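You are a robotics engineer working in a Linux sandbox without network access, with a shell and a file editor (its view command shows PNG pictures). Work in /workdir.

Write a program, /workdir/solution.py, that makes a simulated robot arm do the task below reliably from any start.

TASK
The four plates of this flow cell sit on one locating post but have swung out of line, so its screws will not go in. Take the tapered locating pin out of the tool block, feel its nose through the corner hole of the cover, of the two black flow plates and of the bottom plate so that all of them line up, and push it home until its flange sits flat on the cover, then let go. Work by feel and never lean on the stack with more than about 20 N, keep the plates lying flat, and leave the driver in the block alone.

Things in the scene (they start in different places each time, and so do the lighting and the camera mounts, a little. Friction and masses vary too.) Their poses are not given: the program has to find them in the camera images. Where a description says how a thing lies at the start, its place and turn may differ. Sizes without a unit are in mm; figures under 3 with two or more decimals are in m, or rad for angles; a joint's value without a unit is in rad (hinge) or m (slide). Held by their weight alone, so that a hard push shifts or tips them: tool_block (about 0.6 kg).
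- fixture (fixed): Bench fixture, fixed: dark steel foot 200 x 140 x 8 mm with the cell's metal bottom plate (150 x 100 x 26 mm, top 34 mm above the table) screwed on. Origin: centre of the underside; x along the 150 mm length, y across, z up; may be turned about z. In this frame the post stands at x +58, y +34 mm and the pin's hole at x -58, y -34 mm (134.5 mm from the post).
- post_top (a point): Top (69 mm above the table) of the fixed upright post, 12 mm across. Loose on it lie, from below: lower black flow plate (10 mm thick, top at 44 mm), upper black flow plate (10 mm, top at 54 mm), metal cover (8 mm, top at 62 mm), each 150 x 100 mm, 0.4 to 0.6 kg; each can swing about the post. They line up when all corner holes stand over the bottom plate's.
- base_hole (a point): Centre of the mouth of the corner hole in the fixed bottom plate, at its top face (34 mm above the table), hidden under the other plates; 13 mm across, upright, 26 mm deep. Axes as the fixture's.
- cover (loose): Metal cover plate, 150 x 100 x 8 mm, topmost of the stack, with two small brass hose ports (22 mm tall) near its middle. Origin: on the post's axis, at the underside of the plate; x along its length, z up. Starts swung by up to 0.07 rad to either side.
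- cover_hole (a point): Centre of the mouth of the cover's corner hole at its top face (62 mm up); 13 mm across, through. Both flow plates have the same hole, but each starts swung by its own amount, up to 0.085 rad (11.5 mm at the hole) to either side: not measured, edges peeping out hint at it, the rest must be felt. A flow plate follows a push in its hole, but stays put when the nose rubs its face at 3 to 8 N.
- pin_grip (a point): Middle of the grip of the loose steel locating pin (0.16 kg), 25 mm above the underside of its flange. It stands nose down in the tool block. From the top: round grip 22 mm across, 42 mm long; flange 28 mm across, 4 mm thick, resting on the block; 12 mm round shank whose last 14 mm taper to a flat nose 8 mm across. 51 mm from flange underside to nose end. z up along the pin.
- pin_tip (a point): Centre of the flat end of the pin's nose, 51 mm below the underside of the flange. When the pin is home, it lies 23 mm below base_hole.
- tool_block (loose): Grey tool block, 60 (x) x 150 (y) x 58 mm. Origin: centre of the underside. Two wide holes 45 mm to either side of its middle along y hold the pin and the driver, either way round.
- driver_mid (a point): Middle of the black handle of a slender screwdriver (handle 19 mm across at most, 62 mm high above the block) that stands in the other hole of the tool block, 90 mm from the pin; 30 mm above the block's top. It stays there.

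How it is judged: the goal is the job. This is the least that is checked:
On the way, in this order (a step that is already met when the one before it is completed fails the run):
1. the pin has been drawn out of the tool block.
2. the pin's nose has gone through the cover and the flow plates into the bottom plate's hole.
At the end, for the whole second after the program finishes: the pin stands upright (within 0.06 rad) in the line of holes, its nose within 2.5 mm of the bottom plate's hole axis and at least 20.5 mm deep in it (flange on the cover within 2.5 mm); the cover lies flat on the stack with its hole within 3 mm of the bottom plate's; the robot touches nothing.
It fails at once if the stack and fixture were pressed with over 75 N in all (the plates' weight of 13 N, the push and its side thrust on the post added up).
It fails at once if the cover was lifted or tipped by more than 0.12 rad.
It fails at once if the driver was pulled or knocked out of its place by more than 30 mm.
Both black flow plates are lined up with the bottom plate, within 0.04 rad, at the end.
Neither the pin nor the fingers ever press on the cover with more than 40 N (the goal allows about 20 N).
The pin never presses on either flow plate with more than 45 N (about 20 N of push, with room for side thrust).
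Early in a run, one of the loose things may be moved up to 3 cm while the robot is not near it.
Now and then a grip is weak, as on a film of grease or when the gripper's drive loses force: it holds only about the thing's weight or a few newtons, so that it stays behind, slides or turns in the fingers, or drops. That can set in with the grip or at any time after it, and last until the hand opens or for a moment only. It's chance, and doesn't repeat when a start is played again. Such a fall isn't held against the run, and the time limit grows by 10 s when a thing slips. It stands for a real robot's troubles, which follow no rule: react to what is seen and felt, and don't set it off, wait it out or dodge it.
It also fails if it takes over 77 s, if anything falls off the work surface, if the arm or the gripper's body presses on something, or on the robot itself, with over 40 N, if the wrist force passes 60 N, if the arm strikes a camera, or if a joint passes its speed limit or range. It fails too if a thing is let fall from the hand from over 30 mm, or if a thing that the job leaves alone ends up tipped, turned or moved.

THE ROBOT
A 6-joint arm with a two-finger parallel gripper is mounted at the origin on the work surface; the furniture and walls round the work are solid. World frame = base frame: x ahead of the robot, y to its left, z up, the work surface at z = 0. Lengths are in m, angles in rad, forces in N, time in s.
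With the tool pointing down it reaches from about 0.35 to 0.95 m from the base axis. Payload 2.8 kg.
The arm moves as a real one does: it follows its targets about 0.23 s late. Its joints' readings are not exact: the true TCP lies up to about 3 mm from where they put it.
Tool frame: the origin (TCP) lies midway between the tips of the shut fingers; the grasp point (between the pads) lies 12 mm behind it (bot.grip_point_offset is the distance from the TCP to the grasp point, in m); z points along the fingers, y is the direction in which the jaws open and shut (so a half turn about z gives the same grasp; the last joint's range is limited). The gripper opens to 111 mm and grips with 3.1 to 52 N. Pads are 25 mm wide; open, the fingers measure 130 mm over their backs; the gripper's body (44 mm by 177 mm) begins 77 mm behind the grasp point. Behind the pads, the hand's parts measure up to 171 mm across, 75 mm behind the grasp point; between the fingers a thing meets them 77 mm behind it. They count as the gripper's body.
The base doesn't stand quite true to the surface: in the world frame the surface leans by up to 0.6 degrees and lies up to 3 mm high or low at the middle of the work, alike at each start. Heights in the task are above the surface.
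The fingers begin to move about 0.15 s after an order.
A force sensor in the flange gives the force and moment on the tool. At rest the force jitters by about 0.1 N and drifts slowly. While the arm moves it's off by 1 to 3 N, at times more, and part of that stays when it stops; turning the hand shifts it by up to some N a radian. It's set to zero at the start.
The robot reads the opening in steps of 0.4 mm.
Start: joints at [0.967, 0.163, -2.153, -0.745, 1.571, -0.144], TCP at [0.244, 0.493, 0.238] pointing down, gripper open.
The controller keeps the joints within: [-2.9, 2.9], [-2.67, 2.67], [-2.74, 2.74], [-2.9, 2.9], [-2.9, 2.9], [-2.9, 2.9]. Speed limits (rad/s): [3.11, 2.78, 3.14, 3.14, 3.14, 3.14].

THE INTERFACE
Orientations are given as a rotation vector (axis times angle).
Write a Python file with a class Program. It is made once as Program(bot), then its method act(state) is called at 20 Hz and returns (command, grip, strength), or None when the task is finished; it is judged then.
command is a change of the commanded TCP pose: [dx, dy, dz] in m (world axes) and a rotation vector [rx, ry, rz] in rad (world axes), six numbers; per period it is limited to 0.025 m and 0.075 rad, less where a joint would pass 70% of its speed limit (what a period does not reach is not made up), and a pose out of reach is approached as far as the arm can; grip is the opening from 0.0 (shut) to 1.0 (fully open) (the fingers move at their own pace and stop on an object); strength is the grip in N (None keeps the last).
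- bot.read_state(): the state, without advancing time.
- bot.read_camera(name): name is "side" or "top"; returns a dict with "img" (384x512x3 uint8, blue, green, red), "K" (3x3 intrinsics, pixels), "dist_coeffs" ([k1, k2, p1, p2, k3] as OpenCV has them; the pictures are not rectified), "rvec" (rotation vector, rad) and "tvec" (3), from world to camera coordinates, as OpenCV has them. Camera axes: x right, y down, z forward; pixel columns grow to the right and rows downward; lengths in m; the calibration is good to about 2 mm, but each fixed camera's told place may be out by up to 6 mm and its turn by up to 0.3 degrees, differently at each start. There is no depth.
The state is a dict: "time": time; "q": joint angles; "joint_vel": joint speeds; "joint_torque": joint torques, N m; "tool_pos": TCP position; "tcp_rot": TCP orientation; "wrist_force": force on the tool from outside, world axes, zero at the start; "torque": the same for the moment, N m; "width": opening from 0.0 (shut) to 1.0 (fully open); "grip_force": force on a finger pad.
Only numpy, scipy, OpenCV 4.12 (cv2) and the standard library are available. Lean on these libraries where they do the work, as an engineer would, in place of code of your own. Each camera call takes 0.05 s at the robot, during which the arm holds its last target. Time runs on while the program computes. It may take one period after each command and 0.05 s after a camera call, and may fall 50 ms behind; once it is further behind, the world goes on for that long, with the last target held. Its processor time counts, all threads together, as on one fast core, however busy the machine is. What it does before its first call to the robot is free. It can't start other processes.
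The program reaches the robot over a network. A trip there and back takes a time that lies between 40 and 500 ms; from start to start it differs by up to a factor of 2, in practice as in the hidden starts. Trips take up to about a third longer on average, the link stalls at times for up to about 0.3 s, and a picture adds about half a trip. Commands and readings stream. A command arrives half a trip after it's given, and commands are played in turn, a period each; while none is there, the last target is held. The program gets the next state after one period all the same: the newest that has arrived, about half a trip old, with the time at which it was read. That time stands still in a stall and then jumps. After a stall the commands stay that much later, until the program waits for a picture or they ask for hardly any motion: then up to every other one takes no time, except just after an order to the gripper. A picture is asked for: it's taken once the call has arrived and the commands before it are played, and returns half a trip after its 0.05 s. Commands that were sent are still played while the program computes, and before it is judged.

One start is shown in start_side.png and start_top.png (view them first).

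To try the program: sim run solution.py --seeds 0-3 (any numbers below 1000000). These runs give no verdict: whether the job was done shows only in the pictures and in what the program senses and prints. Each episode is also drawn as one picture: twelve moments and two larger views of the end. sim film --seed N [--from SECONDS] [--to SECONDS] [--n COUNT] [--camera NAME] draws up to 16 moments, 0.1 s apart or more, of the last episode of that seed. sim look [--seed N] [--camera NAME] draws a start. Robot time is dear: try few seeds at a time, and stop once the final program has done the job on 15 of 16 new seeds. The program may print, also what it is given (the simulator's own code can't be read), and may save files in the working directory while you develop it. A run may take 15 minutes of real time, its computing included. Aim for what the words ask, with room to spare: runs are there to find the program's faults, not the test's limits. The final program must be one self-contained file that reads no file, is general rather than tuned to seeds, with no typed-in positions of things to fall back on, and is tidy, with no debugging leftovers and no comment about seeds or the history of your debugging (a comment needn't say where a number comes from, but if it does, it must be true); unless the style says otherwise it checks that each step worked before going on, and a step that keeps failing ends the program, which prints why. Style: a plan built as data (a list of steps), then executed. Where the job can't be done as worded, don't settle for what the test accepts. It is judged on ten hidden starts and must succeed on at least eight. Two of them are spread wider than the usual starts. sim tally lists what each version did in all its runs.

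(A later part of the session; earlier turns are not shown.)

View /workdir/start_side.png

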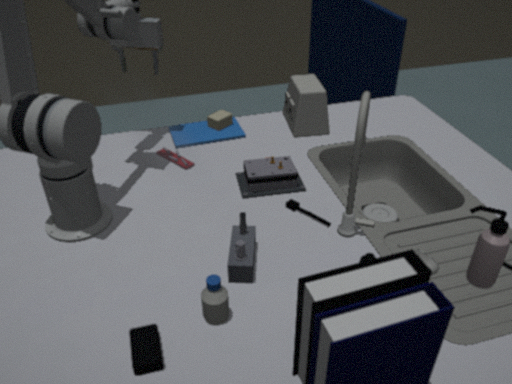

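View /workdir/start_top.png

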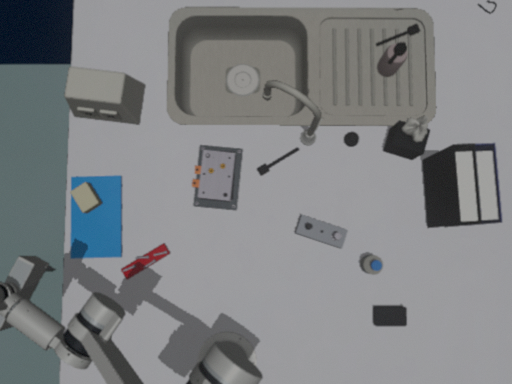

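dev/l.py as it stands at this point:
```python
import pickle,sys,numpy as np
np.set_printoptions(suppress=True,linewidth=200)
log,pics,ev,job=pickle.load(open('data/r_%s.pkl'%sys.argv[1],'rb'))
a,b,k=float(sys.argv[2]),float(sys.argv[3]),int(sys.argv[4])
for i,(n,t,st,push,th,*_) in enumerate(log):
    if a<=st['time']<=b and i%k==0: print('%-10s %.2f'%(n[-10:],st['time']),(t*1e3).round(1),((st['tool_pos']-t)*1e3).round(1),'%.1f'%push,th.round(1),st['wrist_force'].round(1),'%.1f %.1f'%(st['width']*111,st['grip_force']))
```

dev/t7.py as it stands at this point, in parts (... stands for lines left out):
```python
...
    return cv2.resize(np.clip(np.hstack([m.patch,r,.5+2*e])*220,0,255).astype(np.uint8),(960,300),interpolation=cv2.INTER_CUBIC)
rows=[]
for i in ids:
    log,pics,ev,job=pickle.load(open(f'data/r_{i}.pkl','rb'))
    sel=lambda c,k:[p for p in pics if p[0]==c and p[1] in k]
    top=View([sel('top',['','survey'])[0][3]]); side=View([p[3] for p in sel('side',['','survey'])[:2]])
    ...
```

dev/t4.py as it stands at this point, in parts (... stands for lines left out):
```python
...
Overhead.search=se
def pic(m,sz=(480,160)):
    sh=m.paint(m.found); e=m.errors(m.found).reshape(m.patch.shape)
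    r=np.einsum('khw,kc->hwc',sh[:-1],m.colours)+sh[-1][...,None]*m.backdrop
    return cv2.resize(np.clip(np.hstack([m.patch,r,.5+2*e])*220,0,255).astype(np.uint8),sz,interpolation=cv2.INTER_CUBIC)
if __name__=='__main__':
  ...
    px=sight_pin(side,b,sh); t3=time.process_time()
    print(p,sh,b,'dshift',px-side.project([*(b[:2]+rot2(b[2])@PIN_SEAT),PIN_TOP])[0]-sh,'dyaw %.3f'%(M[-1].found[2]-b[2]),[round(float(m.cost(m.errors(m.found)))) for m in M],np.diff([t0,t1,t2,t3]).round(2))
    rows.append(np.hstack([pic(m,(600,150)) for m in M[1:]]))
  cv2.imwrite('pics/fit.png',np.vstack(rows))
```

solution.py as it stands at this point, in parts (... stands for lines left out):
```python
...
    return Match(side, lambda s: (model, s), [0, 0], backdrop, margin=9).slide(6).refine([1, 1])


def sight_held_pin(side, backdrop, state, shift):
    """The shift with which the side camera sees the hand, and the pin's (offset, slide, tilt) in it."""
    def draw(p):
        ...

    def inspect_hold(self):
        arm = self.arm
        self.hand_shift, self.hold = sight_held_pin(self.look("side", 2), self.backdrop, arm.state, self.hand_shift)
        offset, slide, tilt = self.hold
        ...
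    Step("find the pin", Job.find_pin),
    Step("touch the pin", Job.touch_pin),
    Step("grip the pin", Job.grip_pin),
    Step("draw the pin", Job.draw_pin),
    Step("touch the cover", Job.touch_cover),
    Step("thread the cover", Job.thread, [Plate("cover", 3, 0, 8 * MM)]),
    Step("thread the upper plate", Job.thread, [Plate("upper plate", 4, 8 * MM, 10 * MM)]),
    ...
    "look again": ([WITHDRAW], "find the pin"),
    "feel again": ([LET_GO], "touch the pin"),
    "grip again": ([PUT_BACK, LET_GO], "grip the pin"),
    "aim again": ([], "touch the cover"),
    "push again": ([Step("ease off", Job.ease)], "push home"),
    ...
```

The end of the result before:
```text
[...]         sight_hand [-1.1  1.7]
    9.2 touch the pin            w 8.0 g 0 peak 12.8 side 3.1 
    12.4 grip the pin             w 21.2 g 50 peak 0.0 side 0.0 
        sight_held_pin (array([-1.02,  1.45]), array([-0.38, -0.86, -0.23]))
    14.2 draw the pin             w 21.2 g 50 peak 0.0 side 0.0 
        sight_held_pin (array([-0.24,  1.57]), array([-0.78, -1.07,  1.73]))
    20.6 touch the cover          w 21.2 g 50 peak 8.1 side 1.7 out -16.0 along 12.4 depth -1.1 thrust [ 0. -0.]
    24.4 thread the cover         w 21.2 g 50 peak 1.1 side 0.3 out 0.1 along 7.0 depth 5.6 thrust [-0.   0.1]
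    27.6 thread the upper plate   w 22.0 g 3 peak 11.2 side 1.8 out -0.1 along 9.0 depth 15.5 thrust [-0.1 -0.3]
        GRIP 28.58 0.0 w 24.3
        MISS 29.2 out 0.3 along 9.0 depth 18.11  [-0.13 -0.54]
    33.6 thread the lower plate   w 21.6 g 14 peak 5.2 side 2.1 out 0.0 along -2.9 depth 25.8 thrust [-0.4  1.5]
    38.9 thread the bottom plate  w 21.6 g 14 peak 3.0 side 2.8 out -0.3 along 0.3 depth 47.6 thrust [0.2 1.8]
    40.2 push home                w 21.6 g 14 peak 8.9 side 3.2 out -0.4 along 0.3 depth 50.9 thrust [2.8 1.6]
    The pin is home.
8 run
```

```bash
cd /workdir; python3 dev/l.py 4798570d 11.5 32 6; echo;python3 dev/l.py 4798570d 35.2 36.2 1; echo; python3 dev/l.py 4798570d 47.5 50.7 4; echo; python3 dev/l.py 3aeb8610 24.4 30 2; cat > dev/t8.py <<'E'
import sys;sys.path.insert(0,'.')
from solution import *
import pickle
rows=[]
for i in sys.argv[1:]:
    log,pics,ev,job=pickle.load(open(f'data/r_{i}.pkl','rb'))
    bg=View([p[3] for p in pics if p[0]=='side'][:2])
    hp=[p for p in pics if p[0]=='side' and p[1] in('draw the pin','touch the cover')]
    res=[e[2] for e in ev if e[0]=='sight_held_pin']
    for k,r in enumerate(res):
        hv=View([p[3] for p in hp[2*k:2*k+2]]); st=hp[2*k][2]
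        m=Match(hv, lambda p: (hand_model(st, hv.eye, p[2:]), p[:2]), [*r[0],*r[1]], bg)
        sh=m.paint(m.found); e=m.errors(m.found).reshape(m.patch.shape)
        rr=np.einsum('khw,kc->hwc',sh[:-1],m.colours)+sh[-1][...,None]*m.backdrop
        rows.append(cv2.resize(np.clip(np.hstack([m.patch,rr,.5+2*e])[-55:]*220,0,255).astype(np.uint8),(1400,380),interpolation=cv2.INTER_CUBIC))
cv2.imwrite('pics/fit.png',np.vstack(rows))
E
python3 dev/t8.py 4798570d
```

View /workdir/pics/fit.png

```text
aw the pin 11.70 [ 397.5 -207.6   63.2] [ 0.1  0.  -0.7] 0.3 [ 0.2 -0.3] [ 0.1  0.3 -0.1] 21.2 50.0
aw the pin 12.00 [ 397.5 -207.6   88.8] [  0.1   0.  -26.1] -1.1 [ 0.3 -0.2] [ 0.3 -0.  -1.5] 21.2 50.0
aw the pin 12.30 [ 397.5 -207.6  135.4] [ -1.9   1.5 -51.3] -1.5 [ 0.8 -0.8] [ 1.6 -0.1 -1.9] 21.2 50.0
aw the pin 12.60 [ 397.5 -207.6  180. ] [ -3.3   2.7 -53.3] -1.2 [ 0.1 -0. ] [-0.5  0.7 -1.6] 21.2 50.0
aw the pin 12.90 [ 397.5 -207.6  200. ] [ -2.6   2.1 -28.6] -1.3 [ 0.1 -0. ] [-0.1  1.8 -1.7] 21.2 50.0
aw the pin 13.20 [ 397.5 -207.6  200. ] [-2.   1.6 -5.2] -1.3 [ 0.1 -0.1] [-0.4  1.3 -1.7] 21.2 50.0
 the cover 13.50 [ 397.5 -207.6  200. ] [-0.6  0.6 -1.8] -1.8 [ 0.1 -0. ] [-0.9  0.4 -2.1] 21.2 50.0
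 the cover 14.12 [ 429.2 -165.9  200. ] [-30.9 -40.9   0.2] -2.2 [-0.1 -0.3] [-0.5  0.3 -2.6] 21.2 50.0
 the cover 14.42 [496.2 -77.9 200. ] [-67.4 -92.4   4.8] -1.7 [-0.1 -0.2] [ 0.2 -0.1 -2. ] 21.2 50.0
 the cover 14.72 [556.1   0.8 200. ] [-64.2 -90.3   5.1] -2.5 [ 0.1 -0.1] [-1.4 -0.7 -2.8] 21.2 50.0
 the cover 15.02 [571.2  20.7 194. ] [-21.  -31.   10.1] -0.3 [0.3 0.2] [-1.2 -0.1 -0.7] 21.2 50.0
 the cover 15.32 [571.2  20.7 154.1] [-2.6 -2.6 39.9] -2.0 [-0.2  0.1] [ 0.   1.5 -2.4] 21.2 50.0
 the cover 15.62 [571.2  20.7 152.5] [ 2.5 -1.   9.1] -1.8 [0.1 0. ] [-0.2  0.7 -2.1] 21.2 50.0
 the cover 15.92 [571.2  20.7 152.5] [ 1.1 -0.2  2.2] -1.3 [ 0. -0.] [-0.5  0.6 -1.7] 21.2 50.0
e pin back 16.48 [571.2  20.7 164.8] [  0.1   0.1 -12.2] -1.5 [0.1 0. ] [-0.1 -0.  -1.9] 21.2 50.0
e pin back 16.77 [571.2  20.7 200. ] [ -4.8   0.6 -43.7] -2.3 [-0.1  0.1] [-0.9  0.5 -2.7] 21.2 50.0
e pin back 17.07 [539.6 -21.  200. ] [29.  42.  -7.5] -1.1 [ 0.2 -0.1] [ 0.2  0.7 -1.5] 21.2 50.0
e pin back 17.38 [ 472.7 -108.9  200. ] [68.4 92.2 -2.7] -1.7 [0.2 0.1] [-0.1  2.1 -2.1] 21.2 50.0
e pin back 17.68 [ 412.9 -187.5  200. ] [67.6 87.6 -1. ] -0.7 [-0.1 -0.1] [ 0.5  0.7 -1.1] 21.2 50.0
e pin back 17.98 [ 397.8 -207.4  195.5] [24.  29.7  4.4] -1.0 [-0.3 -0.5] [ 0.4  0.7 -1.3] 21.2 50.0
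e pin back 18.27 [ 397.8 -207.4  151.1] [ 3.6  2.1 47.1] -0.8 [-0.2 -0.3] [-0.9 -0.1 -1.2] 21.2 50.0
e pin back 18.57 [ 397.8 -207.4  119.3] [ 2.1 -0.3 39.6] -1.9 [-0.2 -0.2] [-1.8  1.5 -2.3] 21.2 50.0
e pin back 18.88 [ 397.8 -207.4  119.3] [0.3 0.9 4. ] -1.9 [-0.2 -0.1] [ 0.1  0.6 -2.3] 21.2 50.0
e pin back 19.18 [ 397.8 -207.4  119.3] [ 0.7 -0.3  2. ] -1.3 [-0.2 -0.2] [-0.3 -0.1 -1.6] 21.2 50.0
e pin back 19.48 [ 397.8 -207.4  119.3] [ 0.2 -0.2  0.3] 0.7 [-0.  0.] [ 0.   0.8 -1.2] 21.2 50.0
e pin back 19.77 [ 397.8 -207.4  118.5] [ 0.1 -0.1  0.9] 0.3 [0. 0.] [ 0.3  0.6 -1.6] 21.2 50.0
e pin back 20.07 [ 397.8 -207.4  117.4] [ 0.1 -0.1  1.1] 0.3 [0. 0.] [-0.2  0.9 -1.5] 21.2 50.0
e pin back 20.38 [ 397.8 -207.4  116.4] [ 0.1 -0.1  1.1] 0.4 [ 0. -0.] [-0.6  0.4 -1.5] 21.2 50.0
e pin back 20.68 [ 397.8 -207.4  115.3] [ 0.1 -0.1  1.1] 0.3 [0. 0.] [-0.   0.8 -1.6] 21.2 50.0
e pin back 20.98 [ 397.8 -207.4  114.3] [ 0.1 -0.1  1.1] 0.1 [0. 0.] [ 0.   1.  -1.7] 21.2 50.0
e pin back 21.27 [ 397.8 -207.4  113.2] [ 0.1 -0.1  1.1] 0.5 [-0.  0.] [-0.3  0.8 -1.4] 21.2 50.0
e pin back 21.57 [ 397.8 -207.4  112.2] [ 0.1 -0.1  1.1] 0.1 [ 0. -0.] [ 0.3  0.7 -1.8] 21.2 50.0
e pin back 21.88 [ 397.8 -207.4  119. ] [ 0.4 -0.4 -6.3] 8.2 [-1.2  1.2] [-1.4  1.2  6.3] 21.2 50.0
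e pin back 22.18 [ 399.6 -207.4  115.5] [-2.5  0.5  0.4] 0.1 [ 0.1 -0. ] [-0.4 -0.  -1.7] 21.2 50.0
e pin back 22.48 [ 403.  -207.4  115.5] [-5.2 -0.1  0.8] -0.8 [-0.1  0.1] [-0.5  1.1 -2.6] 21.2 50.0
e pin back 22.77 [ 403.  -207.4  115.5] [-1.3 -1.6  0.1] -0.2 [0. 0.] [ 0.1  1.1 -2. ] 21.2 50.0
e pin back 23.07 [ 403.  -207.4  115. ] [-0.1 -0.2  0.6] 0.1 [0. 0.] [-0.7  0.4 -1.7] 21.2 50.0
e pin back 23.38 [ 403.  -207.4  114. ] [-0.2  0.2  0.6] 0.5 [0. 0.] [-0.1  0.  -1.3] 21.2 50.0
e pin back 23.68 [ 403.  -207.4  112.9] [-0.4  0.3  0.4] 2.9 [-0.2  0.5] [-0.2  1.   1.1] 21.2 50.0
e pin back 23.98 [ 403.  -207.4  119.4] [ 0.6 -0.4 -6.1] 5.5 [-0.6  1. ] [-1.5  0.6  3.7] 21.2 50.0
e pin back 24.27 [ 401.7 -207.4  115.9] [1.  0.3 0.3] 0.1 [ 0.2 -0.1] [ 0.2  0.2 -1.8] 21.2 50.0
e pin back 24.57 [ 392.9 -207.4  115.9] [9.9 0.2 0.7] -0.3 [0.1 0. ] [-0.5  0.3 -2.1] 21.2 50.0
e pin back 24.88 [ 392.5 -207.4  115.9] [ 2.7  1.5 -1.3] 1.0 [-0.1  0. ] [-0.1  0.4 -0.9] 21.2 50.0
e pin back 25.18 [ 392.5 -207.4  115.5] [0.4 0.  0.3] -0.0 [ 0.1 -0. ] [ 0.1  1.  -1.9] 21.2 50.0
e pin back 25.48 [ 392.5 -207.4  114.5] [ 0.3 -0.2  1.6] -0.4 [ 0.1 -0. ] [-0.2  0.5 -2.2] 21.2 50.0
e pin back 25.77 [ 392.5 -207.4  115.2] [ 0.7 -0.6  1.6] -0.6 [ 0.1 -0. ] [-0.7  0.9 -2.5] 21.2 50.0
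e pin back 26.07 [ 392.5 -207.4  114.5] [ 0.4 -0.4  1.3] -0.4 [ 0.1 -0. ] [-0.5  0.4 -2.3] 21.2 50.0
e pin back 26.38 [ 392.5 -207.4  113.5] [-0. -0.  1.] 0.3 [0. 0.] [ 0.4 -0.  -1.5] 21.2 50.0
e pin back 26.68 [ 392.5 -207.4  112.4] [ 0.3 -0.3  1.2] -0.0 [ 0. -0.] [ 0.5  0.3 -1.8] 21.2 50.0
e pin back 26.98 [ 392.5 -207.4  111.4] [-0.1  0.   1. ] 0.0 [0.1 0. ] [-1.2  0.1 -1.8] 21.2 50.0
e pin back 27.27 [ 392.5 -207.4  110.3] [ 0.2 -0.2  1.2] -0.0 [0. 0.] [-0.1  0.  -1.8] 21.2 50.0
e pin back 27.57 [ 392.5 -207.4  109.3] [-0.2  0.1  0.9] 0.1 [0. 0.] [ 0.6  0.6 -1.7] 21.2 50.0
e pin back 27.88 [ 392.5 -207.4  108.2] [ 0.1 -0.1  1.1] 0.2 [0. 0.] [-0.4  0.5 -1.7] 21.2 50.0
e pin back 28.18 [ 392.5 -207.4  107.2] [ 0.3 -0.2  1.2] 0.1 [ 0.1 -0. ] [-0.5  0.4 -1.8] 21.2 50.0
e pin back 28.48 [ 392.5 -207.4  101.8] [ 0.2 -0.2  5.3] 0.3 [0.1 0. ] [-0.2  0.3 -1.5] 21.2 50.0
e pin back 28.77 [ 392.5 -207.4   96.4] [-0.2  0.1  5.5] -0.2 [ 0.1 -0. ] [ 0.2  0.6 -2.1] 21.2 50.0
e pin back 29.07 [ 392.5 -207.4   91. ] [0.1 0.1 5.8] 0.4 [-0.  0.] [-0.5  0.2 -1.4] 21.2 50.0
e pin back 29.38 [ 392.5 -207.4   85.6] [0.2 0.1 5.8] -0.6 [ 0. -0.] [-0.1  0.6 -2.4] 21.2 50.0
e pin back 29.68 [ 392.5 -207.4   80.2] [0.2 0.  5.8] 0.4 [-0. -0.] [ 0.   1.1 -1.4] 21.2 50.0
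e pin back 29.98 [ 392.5 -207.4   74.8] [0.2 0.  5.8] 0.4 [0. 0.] [-0.5  0.6 -1.4] 21.2 50.0
e pin back 30.27 [ 392.5 -207.4   69.4] [0.2 0.  5.8] -0.4 [ 0.1 -0. ] [-0.6  0.5 -2.2] 21.2 50.0
e pin back 30.57 [ 392.5 -207.4   68.3] [0.1 0.1 1.5] 0.5 [-0.  0.] [ 0.5  0.3 -1.4] 21.2 50.0
 the block 30.88 [ 392.5 -207.4   68.3] [0.2 0.  0.2] 0.8 [-0.1  0.1] [ 0.3  0.5 -1.1] 21.2 50.0
 the block 31.18 [ 392.5 -207.4   68.3] [ 0.3 -0.2  0.4] 2.7 [-0.   0.1] [0.4 0.8 0.9] 48.3 0.0
 the block 31.48 [ 392.5 -207.4   76.5] [-0.  -0.  -8.5] 2.2 [0.  0.1] [0.3 0.7 0.4] 49.9 0.0
 the block 31.77 [ 392.5 -207.4  117.9] [ -1.8   1.5 -45.5] -0.7 [0.1 0. ] [ 0.5  0.5 -2.5] 49.9 0.0

ip the pin 35.23 [ 397.5 -207.6   62.5] [ 0.1 -0.1 -0. ] 1.6 [0.2 0.3] [ 0.6  0.  -0.2] 33.5 0.0
ip the pin 35.27 [ 397.5 -207.6   62.5] [ 0.1 -0.1 -0. ] 1.0 [0.  0.8] [ 0.1  1.4 -0.8] 27.1 0.2
ip the pin 35.33 [ 397.5 -207.6   62.5] [ 0.  -0.1 -0. ] 1.2 [0.3 0.2] [ 1.2 -0.1 -0.6] 21.2 37.4
ip the pin 35.38 [ 397.5 -207.6   62.5] [ 0. -0. -0.] 1.7 [0.4 0. ] [ 0.8 -0.2 -0.1] 21.2 50.0
aw the pin 35.42 [ 397.5 -207.6   63.2] [ 0.  -0.  -0.7] 1.8 [0.3 0.2] [ 0.8 -0.3 -0. ] 21.2 50.0
aw the pin 35.48 [ 397.5 -207.6   65. ] [ 0.  -0.  -2.5] 1.9 [0.3 0.1] [ 0.8 -0.4  0. ] 21.2 50.0
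aw the pin 35.52 [ 397.5 -207.6   68. ] [ 0.  -0.  -5.5] 1.7 [0.2 0.2] [ 0.5 -0.1 -0.2] 21.6 11.8
aw the pin 35.58 [ 397.5 -207.6   71.9] [ 0.  -0.  -9.5] 1.9 [0.1 0.3] [ 0.7 -0.1  0. ] 22.0 6.0
aw the pin 35.62 [ 397.5 -207.6   76.8] [  0.   -0.  -14.3] 1.8 [0.1 0.3] [ 0.4 -0.1 -0.1] 22.0 5.6
aw the pin 35.67 [ 397.5 -207.6   82.5] [  0.  -0. -20.] 1.5 [0.1 0.3] [ 0.6 -0.2 -0.3] 22.0 5.5
aw the pin 35.73 [ 397.5 -207.6   88.8] [  0.1  -0.1 -26.1] 1.8 [0.4 0.1] [ 0.6 -0.4 -0.1] 22.0 5.5
aw the pin 35.77 [ 397.5 -207.6   95.7] [ -0.5   0.4 -32.6] 0.8 [0.5 0. ] [ 0.2  0.  -1. ] 22.0 5.5
aw the pin 35.83 [ 397.5 -207.6  103.1] [ -1.2   0.9 -38.5] 0.9 [0.4 0.1] [-0.9  0.8 -0.9] 22.0 5.5
aw the pin 35.88 [ 397.5 -207.6  110.9] [ -1.5   1.1 -42.8] -0.3 [0.3 0.2] [-1.4 -0.4 -2.1] 21.2 50.0
aw the pin 35.92 [ 397.5 -207.6  118.9] [ -1.4   1.1 -46. ] -0.3 [0.3 0.2] [-1.4  1.1 -2.2] 21.2 50.0
aw the pin 35.98 [ 397.5 -207.6  127.1] [ -1.6   1.2 -48.8] -0.6 [0.4 0.1] [-0.8 -0.1 -2.5] 21.2 50.0
aw the pin 36.02 [ 397.5 -207.6  135.4] [ -2.1   1.6 -51.5] -0.5 [0.3 0.1] [ 0.5  1.3 -2.3] 21.2 50.0
aw the pin 36.08 [ 397.5 -207.6  143.6] [ -2.8   2.2 -53.7] -0.9 [ 0.9 -0.4] [ 0.5  0.  -2.8] 21.2 50.0
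aw the pin 36.12 [ 397.5 -207.6  151.6] [ -3.7   2.8 -55.5] -1.3 [ 0.7 -0.4] [ 0.   0.2 -3.1] 21.2 50.0
aw the pin 36.17 [ 397.5 -207.6  159.4] [ -3.9   3.  -56.2] -0.4 [0.3 0.2] [-0.   1.5 -2.2] 21.2 50.0

pper plate 47.62 [554.2  16.6 112.4] [-0.1 -0.2 -0.3] 0.0 [ 0.  -0.5] [ 0.3 -0.9 -1.7] 21.6 14.0
pper plate 47.82 [554.2  16.6 111.7] [-0.1 -0.1  0.6] 0.1 [ 0.  -0.5] [ 0.6 -0.7 -1.7] 21.6 14.0
pper plate 48.02 [554.2  16.6 111. ] [-0.1 -0.   1.3] 0.3 [ 0.  -0.5] [ 0.4 -0.6 -1.5] 21.6 14.0
pper plate 48.22 [554.2  16.6 111.3] [ 0.6 -0.1  1.6] -0.5 [-0.  -0.1] [ 0.2 -0.3 -2.2] 21.6 14.0
pper plate 48.42 [554.2  16.6 111.6] [ 0.9 -0.1  1.6] -0.4 [-0.1 -0.1] [-0.3 -0.4 -2.1] 21.6 14.0
pper plate 48.62 [554.2  16.6 111.6] [ 0.9 -0.1  1.6] -0.5 [-0.1 -0.2] [-0.1 -0.5 -2.2] 21.6 14.0
pper plate 48.82 [554.2  16.6 111.1] [ 0.6 -0.1  1.2] 0.3 [-0.  -0.3] [-0.4 -0.6 -1.4] 21.6 14.0
pper plate 49.02 [554.2  16.6 110.4] [ 0.4 -0.   1.2] 0.4 [ 0.1 -0.6] [ 0.4 -0.2 -1.3] 21.6 14.0
pper plate 49.22 [554.2  16.6 109.7] [-0.6  0.1  0.6] 0.1 [ 0.1 -0.5] [-0.3  0.4 -1.7] 21.6 14.0
pper plate 49.42 [554.2  16.6 109. ] [-0.5  0.1  0.6] -0.5 [ 0.1 -0.1] [ 0.1  0.8 -2.2] 21.6 14.0
pper plate 49.62 [554.2  16.6 108.3] [-0.2  0.   0.9] -0.3 [ 0.  -0.1] [-0.4  0.7 -2.1] 21.6 14.0
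pper plate 49.82 [554.2  16.6 106.9] [ 0.  -0.   1.7] -0.4 [ 0.  -0.1] [-0.3  0.2 -2.2] 21.6 14.0
pper plate 50.02 [554.2  16.6 105.5] [ 0.3 -0.   2.3] -0.2 [-0.1 -0.3] [-0.1  0.1 -1.9] 21.6 14.0
pper plate 50.22 [554.2  16.6 104.1] [ 0.2 -0.   2.3] 0.0 [-0.1 -0.7] [-0.4 -0.1 -1.7] 21.6 14.0
pper plate 50.42 [554.2  16.6 102.7] [-0.1  0.   2.1] -0.0 [-0.1 -0.6] [-0.  -0.4 -1.8] 21.6 14.0
pper plate 50.62 [554.2  16.6 102.5] [-0.   0.   0.9] -0.2 [-0.2 -0.5] [-0.9 -0.4 -1.9] 21.6 14.0

pper plate 24.48 [525.9  91.9 110.1] [-0.8  1.9  0. ] 0.5 [ 0.1 -0.1] [ 0.8 -1.5 -0.7] 21.6 14.0
pper plate 24.58 [525.9  91.9 110.1] [-0.7  1.9 -0.1] 0.0 [ 0.  -0.1] [ 0.5 -1.5 -1.2] 21.6 14.0
pper plate 24.68 [525.9  91.9 110.1] [-0.7  1.9 -0.1] -0.1 [-0.  -0.1] [ 0.8 -1.6 -1.3] 21.6 14.0
pper plate 24.78 [525.9  91.9 110.1] [-0.8  1.9 -0.2] -0.1 [-0.   0.1] [ 0.5 -1.2 -1.3] 21.6 14.0
pper plate 24.88 [525.9  91.9 110.1] [-0.7  1.1 -0.3] -0.3 [-0.1 -0.2] [ 1.2 -1.5 -1.5] 21.6 14.0
pper plate 24.98 [525.9  91.9 110.1] [-0.5  0.5 -0.3] 0.2 [-0.1 -0. ] [ 1.5 -1.7 -1. ] 21.6 14.0
pper plate 25.08 [525.9  91.9 109.8] [-0.5  0.2  0. ] -0.2 [-0.1 -0.1] [ 1.5 -1.5 -1.4] 21.6 14.0
pper plate 25.18 [525.9  91.9 109.4] [-0.5  0.   0.4] 0.2 [-0.1 -0.1] [ 1.6 -1.2 -0.9] 21.6 14.0
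pper plate 25.28 [525.9  91.9 109.1] [-0.5 -0.   0.5] 0.1 [-0.1 -0.1] [ 1.7 -1.1 -1.1] 21.6 14.0
pper plate 25.38 [525.9  91.9 108.7] [-0.3 -0.   0.8] -0.0 [-0.1 -0.1] [ 1.5 -1.6 -1.2] 21.6 14.0
pper plate 25.48 [525.9  91.9 108.4] [-0.2 -0.   0.9] -0.0 [-0.1 -0.1] [ 1.6 -1.7 -1.2] 21.6 14.0
pper plate 25.58 [525.9  91.9 108. ] [-0.2 -0.1  0.9] 0.4 [-0.1 -0.1] [ 1.6 -1.9 -0.8] 21.6 14.0
pper plate 25.68 [525.9  91.9 107.7] [-0.1 -0.1  0.9] -0.1 [-0.1 -0.1] [ 1.1 -1.9 -1.3] 21.6 14.0
pper plate 25.78 [525.9  91.9 107.3] [-0.1 -0.1  1. ] 0.2 [-0.1 -0.1] [ 1.3 -1.6 -1. ] 21.6 14.0
pper plate 25.88 [525.9  91.9 107. ] [ 0. -0.  1.] 0.2 [-0.  -0.1] [ 0.9 -1.7 -1. ] 21.6 14.0
pper plate 25.96 [525.9  91.9 106.6] [ 0.1 -0.   1.2] 0.1 [-0.1 -0.1] [ 0.8 -1.4 -1.1] 21.6 14.0
pper plate 26.08 [525.9  91.9 106.5] [ 0.2 -0.   1. ] 0.1 [-0.1 -0.1] [ 0.9 -1.1 -1.1] 21.6 14.0
pper plate 26.18 [525.9  91.9 106.1] [ 0.2 -0.   1. ] -0.4 [-0.1 -0.2] [ 1.2 -1.5 -1.6] 21.6 14.0
pper plate 26.28 [525.9  91.9 105.8] [ 0.3 -0.   1.1] -0.1 [-0.1 -0.1] [ 1.3 -1.4 -1.3] 21.6 14.0
pper plate 26.38 [525.9  91.9 105.2] [ 0.4 -0.   1.4] -0.2 [-0.1 -0.1] [ 1.2 -1.5 -1.3] 21.6 14.0
pper plate 26.48 [525.9  91.9 104.5] [ 0.5 -0.   1.8] 0.1 [-0.1 -0.1] [ 1.2 -1.5 -1.1] 21.6 14.0
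pper plate 26.58 [525.9  91.9 103.8] [ 0.6 -0.   2.2] 0.6 [-0.  -0.2] [ 0.9 -2.  -0.6] 21.6 14.0
pper plate 26.68 [525.9  91.9 103.1] [ 0.7 -0.   2.4] -0.1 [-0.2  0.5] [ 1.4 -1.2 -1.3] 21.6 14.0
pper plate 26.78 [525.9  91.9 102.4] [ 0.5 -0.   2.4] 1.2 [0.  0.5] [ 1.8 -1.2  0.1] 21.6 14.0
pper plate 26.88 [525.9  91.9 101.7] [ 0.  -0.   2.1] 0.8 [0.3 0.6] [ 2.5 -0.7 -0.4] 21.6 14.0
pper plate 26.98 [525.9  91.9 101. ] [ 0.1 -0.   2.2] 3.4 [0.  0.7] [ 2.2 -0.6  2.3] 21.6 14.0
pper plate 27.08 [525.9  91.9 100.7] [0.7 0.  2.4] 9.2 [-0.9  1.1] [ 0.4 -0.7  8. ] 21.6 14.0
pper plate 27.18 [525.9  91.9 100.7] [ 1.  -0.   2.1] 9.0 [-0.2  0.5] [ 1.  -1.4  7.8] 22.0 3.1
pper plate 27.28 [525.9  91.9 100.7] [ 1.1 -0.   1.5] 8.7 [-0.1  0.6] [ 1.4 -1.1  7.6] 22.0 3.1
pper plate 27.38 [525.9  91.9 100.5] [ 0.8 -0.   1.1] 2.8 [-0.1  0.5] [ 1.6 -1.2  1.6] 22.0 3.1
pper plate 27.48 [525.9  91.9 100.1] [ 0.1 -0.   0.8] 2.2 [-0.1  0.3] [ 0.7 -0.9  1. ] 22.0 3.1
ower plate 27.58 [525.9  91.9  99.8] [ 0.  -0.   0.8] 2.6 [-0.   0.3] [ 0.9 -0.7  1.4] 22.0 3.1
ower plate 27.68 [525.9  91.9  99.4] [-0.1 -0.   0.9] 2.7 [-0.   0.3] [ 1.2 -0.9  1.5] 22.0 3.9
ower plate 27.69 [525.9  91.9  99.3] [-0.1 -0.   1. ] 2.7 [-0.   0.3] [ 0.9 -0.6  1.5] 22.0 3.9
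ower plate 27.88 [525.9  91.9  98.9] [-0.1 -0.   0.7] 2.2 [-0.1  0.3] [ 0.8 -1.4  1. ] 22.0 3.9
ower plate 27.98 [525.9  91.9  98.6] [ 0. -0.  1.] 2.9 [-0.1  0.4] [ 0.6 -1.   1.7] 22.0 3.9
ower plate 28.08 [525.9  91.9  98.3] [ 0.1 -0.   1.2] 2.7 [-0.1  0.4] [ 1.1 -1.2  1.5] 22.0 3.9
ower plate 28.18 [525.9  91.9  98.3] [ 0.2 -0.   1. ] 2.7 [-0.1  0.4] [ 0.7 -1.   1.5] 22.0 3.9
ower plate 28.28 [525.9  91.9  98.3] [ 0.2 -0.   0.8] 2.4 [-0.1  0.4] [ 0.8 -1.6  1.2] 22.0 3.9
ower plate 28.38 [525.9  91.9  98.3] [-0.2 -0.   0.1] 2.5 [-0.1  0.3] [ 1.5 -1.2  1.3] 22.0 3.9
ower plate 28.48 [525.9  91.9  98.3] [-0.2 -0.1 -0. ] 4.5 [-0.3  1. ] [ 0.8 -1.4  3.3] 21.6 14.0
ower plate 28.58 [525.9  91.9  98.3] [-0.2 -0.1 -0.1] 2.6 [0.1 0. ] [ 1.1 -1.7  1.4] 24.3 0.0
ower plate 28.68 [525.9  91.9  98.3] [-0.3 -0.1 -0.2] 2.6 [ 0.1 -0. ] [ 0.9 -1.6  1.4] 27.5 0.0
ower plate 28.78 [525.9  91.9  98.3] [-0.3 -0.1 -0.3] 2.2 [0.1 0. ] [ 0.5 -1.9  1. ] 27.9 0.0
ower plate 28.88 [525.9  91.9  98.3] [-0.3 -0.1 -0.3] 2.3 [ 0. -0.] [ 0.5 -1.7  1.2] 27.9 0.0
ower plate 28.98 [525.9  91.9  98.3] [-0.3 -0.1 -0.3] 1.9 [0. 0.] [ 0.9 -1.6  0.7] 27.9 0.0
ower plate 29.08 [525.9  91.9  98.3] [-0.3 -0.1 -0.3] 2.5 [ 0. -0.] [ 0.6 -1.8  1.3] 25.1 0.0
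ower plate 29.18 [525.9  91.9  98.3] [-0.3 -0.1 -0.3] 2.8 [0.  0.6] [ 0.7 -1.5  1.6] 21.6 14.0
ower plate 29.28 [525.9  91.9 104.1] [-0.3 -0.1 -6. ] 2.8 [-0.   0.6] [ 0.7 -1.5  1.6] 21.6 14.0
ower plate 29.38 [525.9  91.9 104.1] [-0.3 -0.1 -6. ] 3.1 [-0.   0.6] [ 0.8 -1.4  1.9] 21.6 14.0
ower plate 29.48 [525.9  91.9 100.6] [-0.5 -0.1 -2.5] 1.5 [0.5 0.5] [ 1.7 -2.3  0.4] 21.6 14.0
ower plate 29.58 [525.9  91.9 100.6] [-1.3 -0.2 -1.5] -0.2 [0.5 0.2] [ 1.  -1.5 -1.3] 21.6 14.0
ower plate 29.68 [525.5  93.1 100.6] [-0.6 -1.3 -0.1] 0.9 [ 0. -0.] [ 1.1 -2.  -0.3] 21.6 14.0
ower plate 29.78 [524.8  95.8 100.6] [ 0.2 -4.  -0.2] 0.6 [0.1 0. ] [ 1.2 -2.5 -0.6] 21.6 14.0
ower plate 29.88 [523.8  99.  100.6] [ 1.1 -7.3 -0.2] 0.7 [0. 0.] [ 0.9 -2.2 -0.5] 21.6 14.0
ower plate 29.98 [523.1 101.7 100.6] [  1.9 -10.   -0.2] 0.6 [0. 0.] [ 1.  -1.7 -0.5] 21.6 14.0
```

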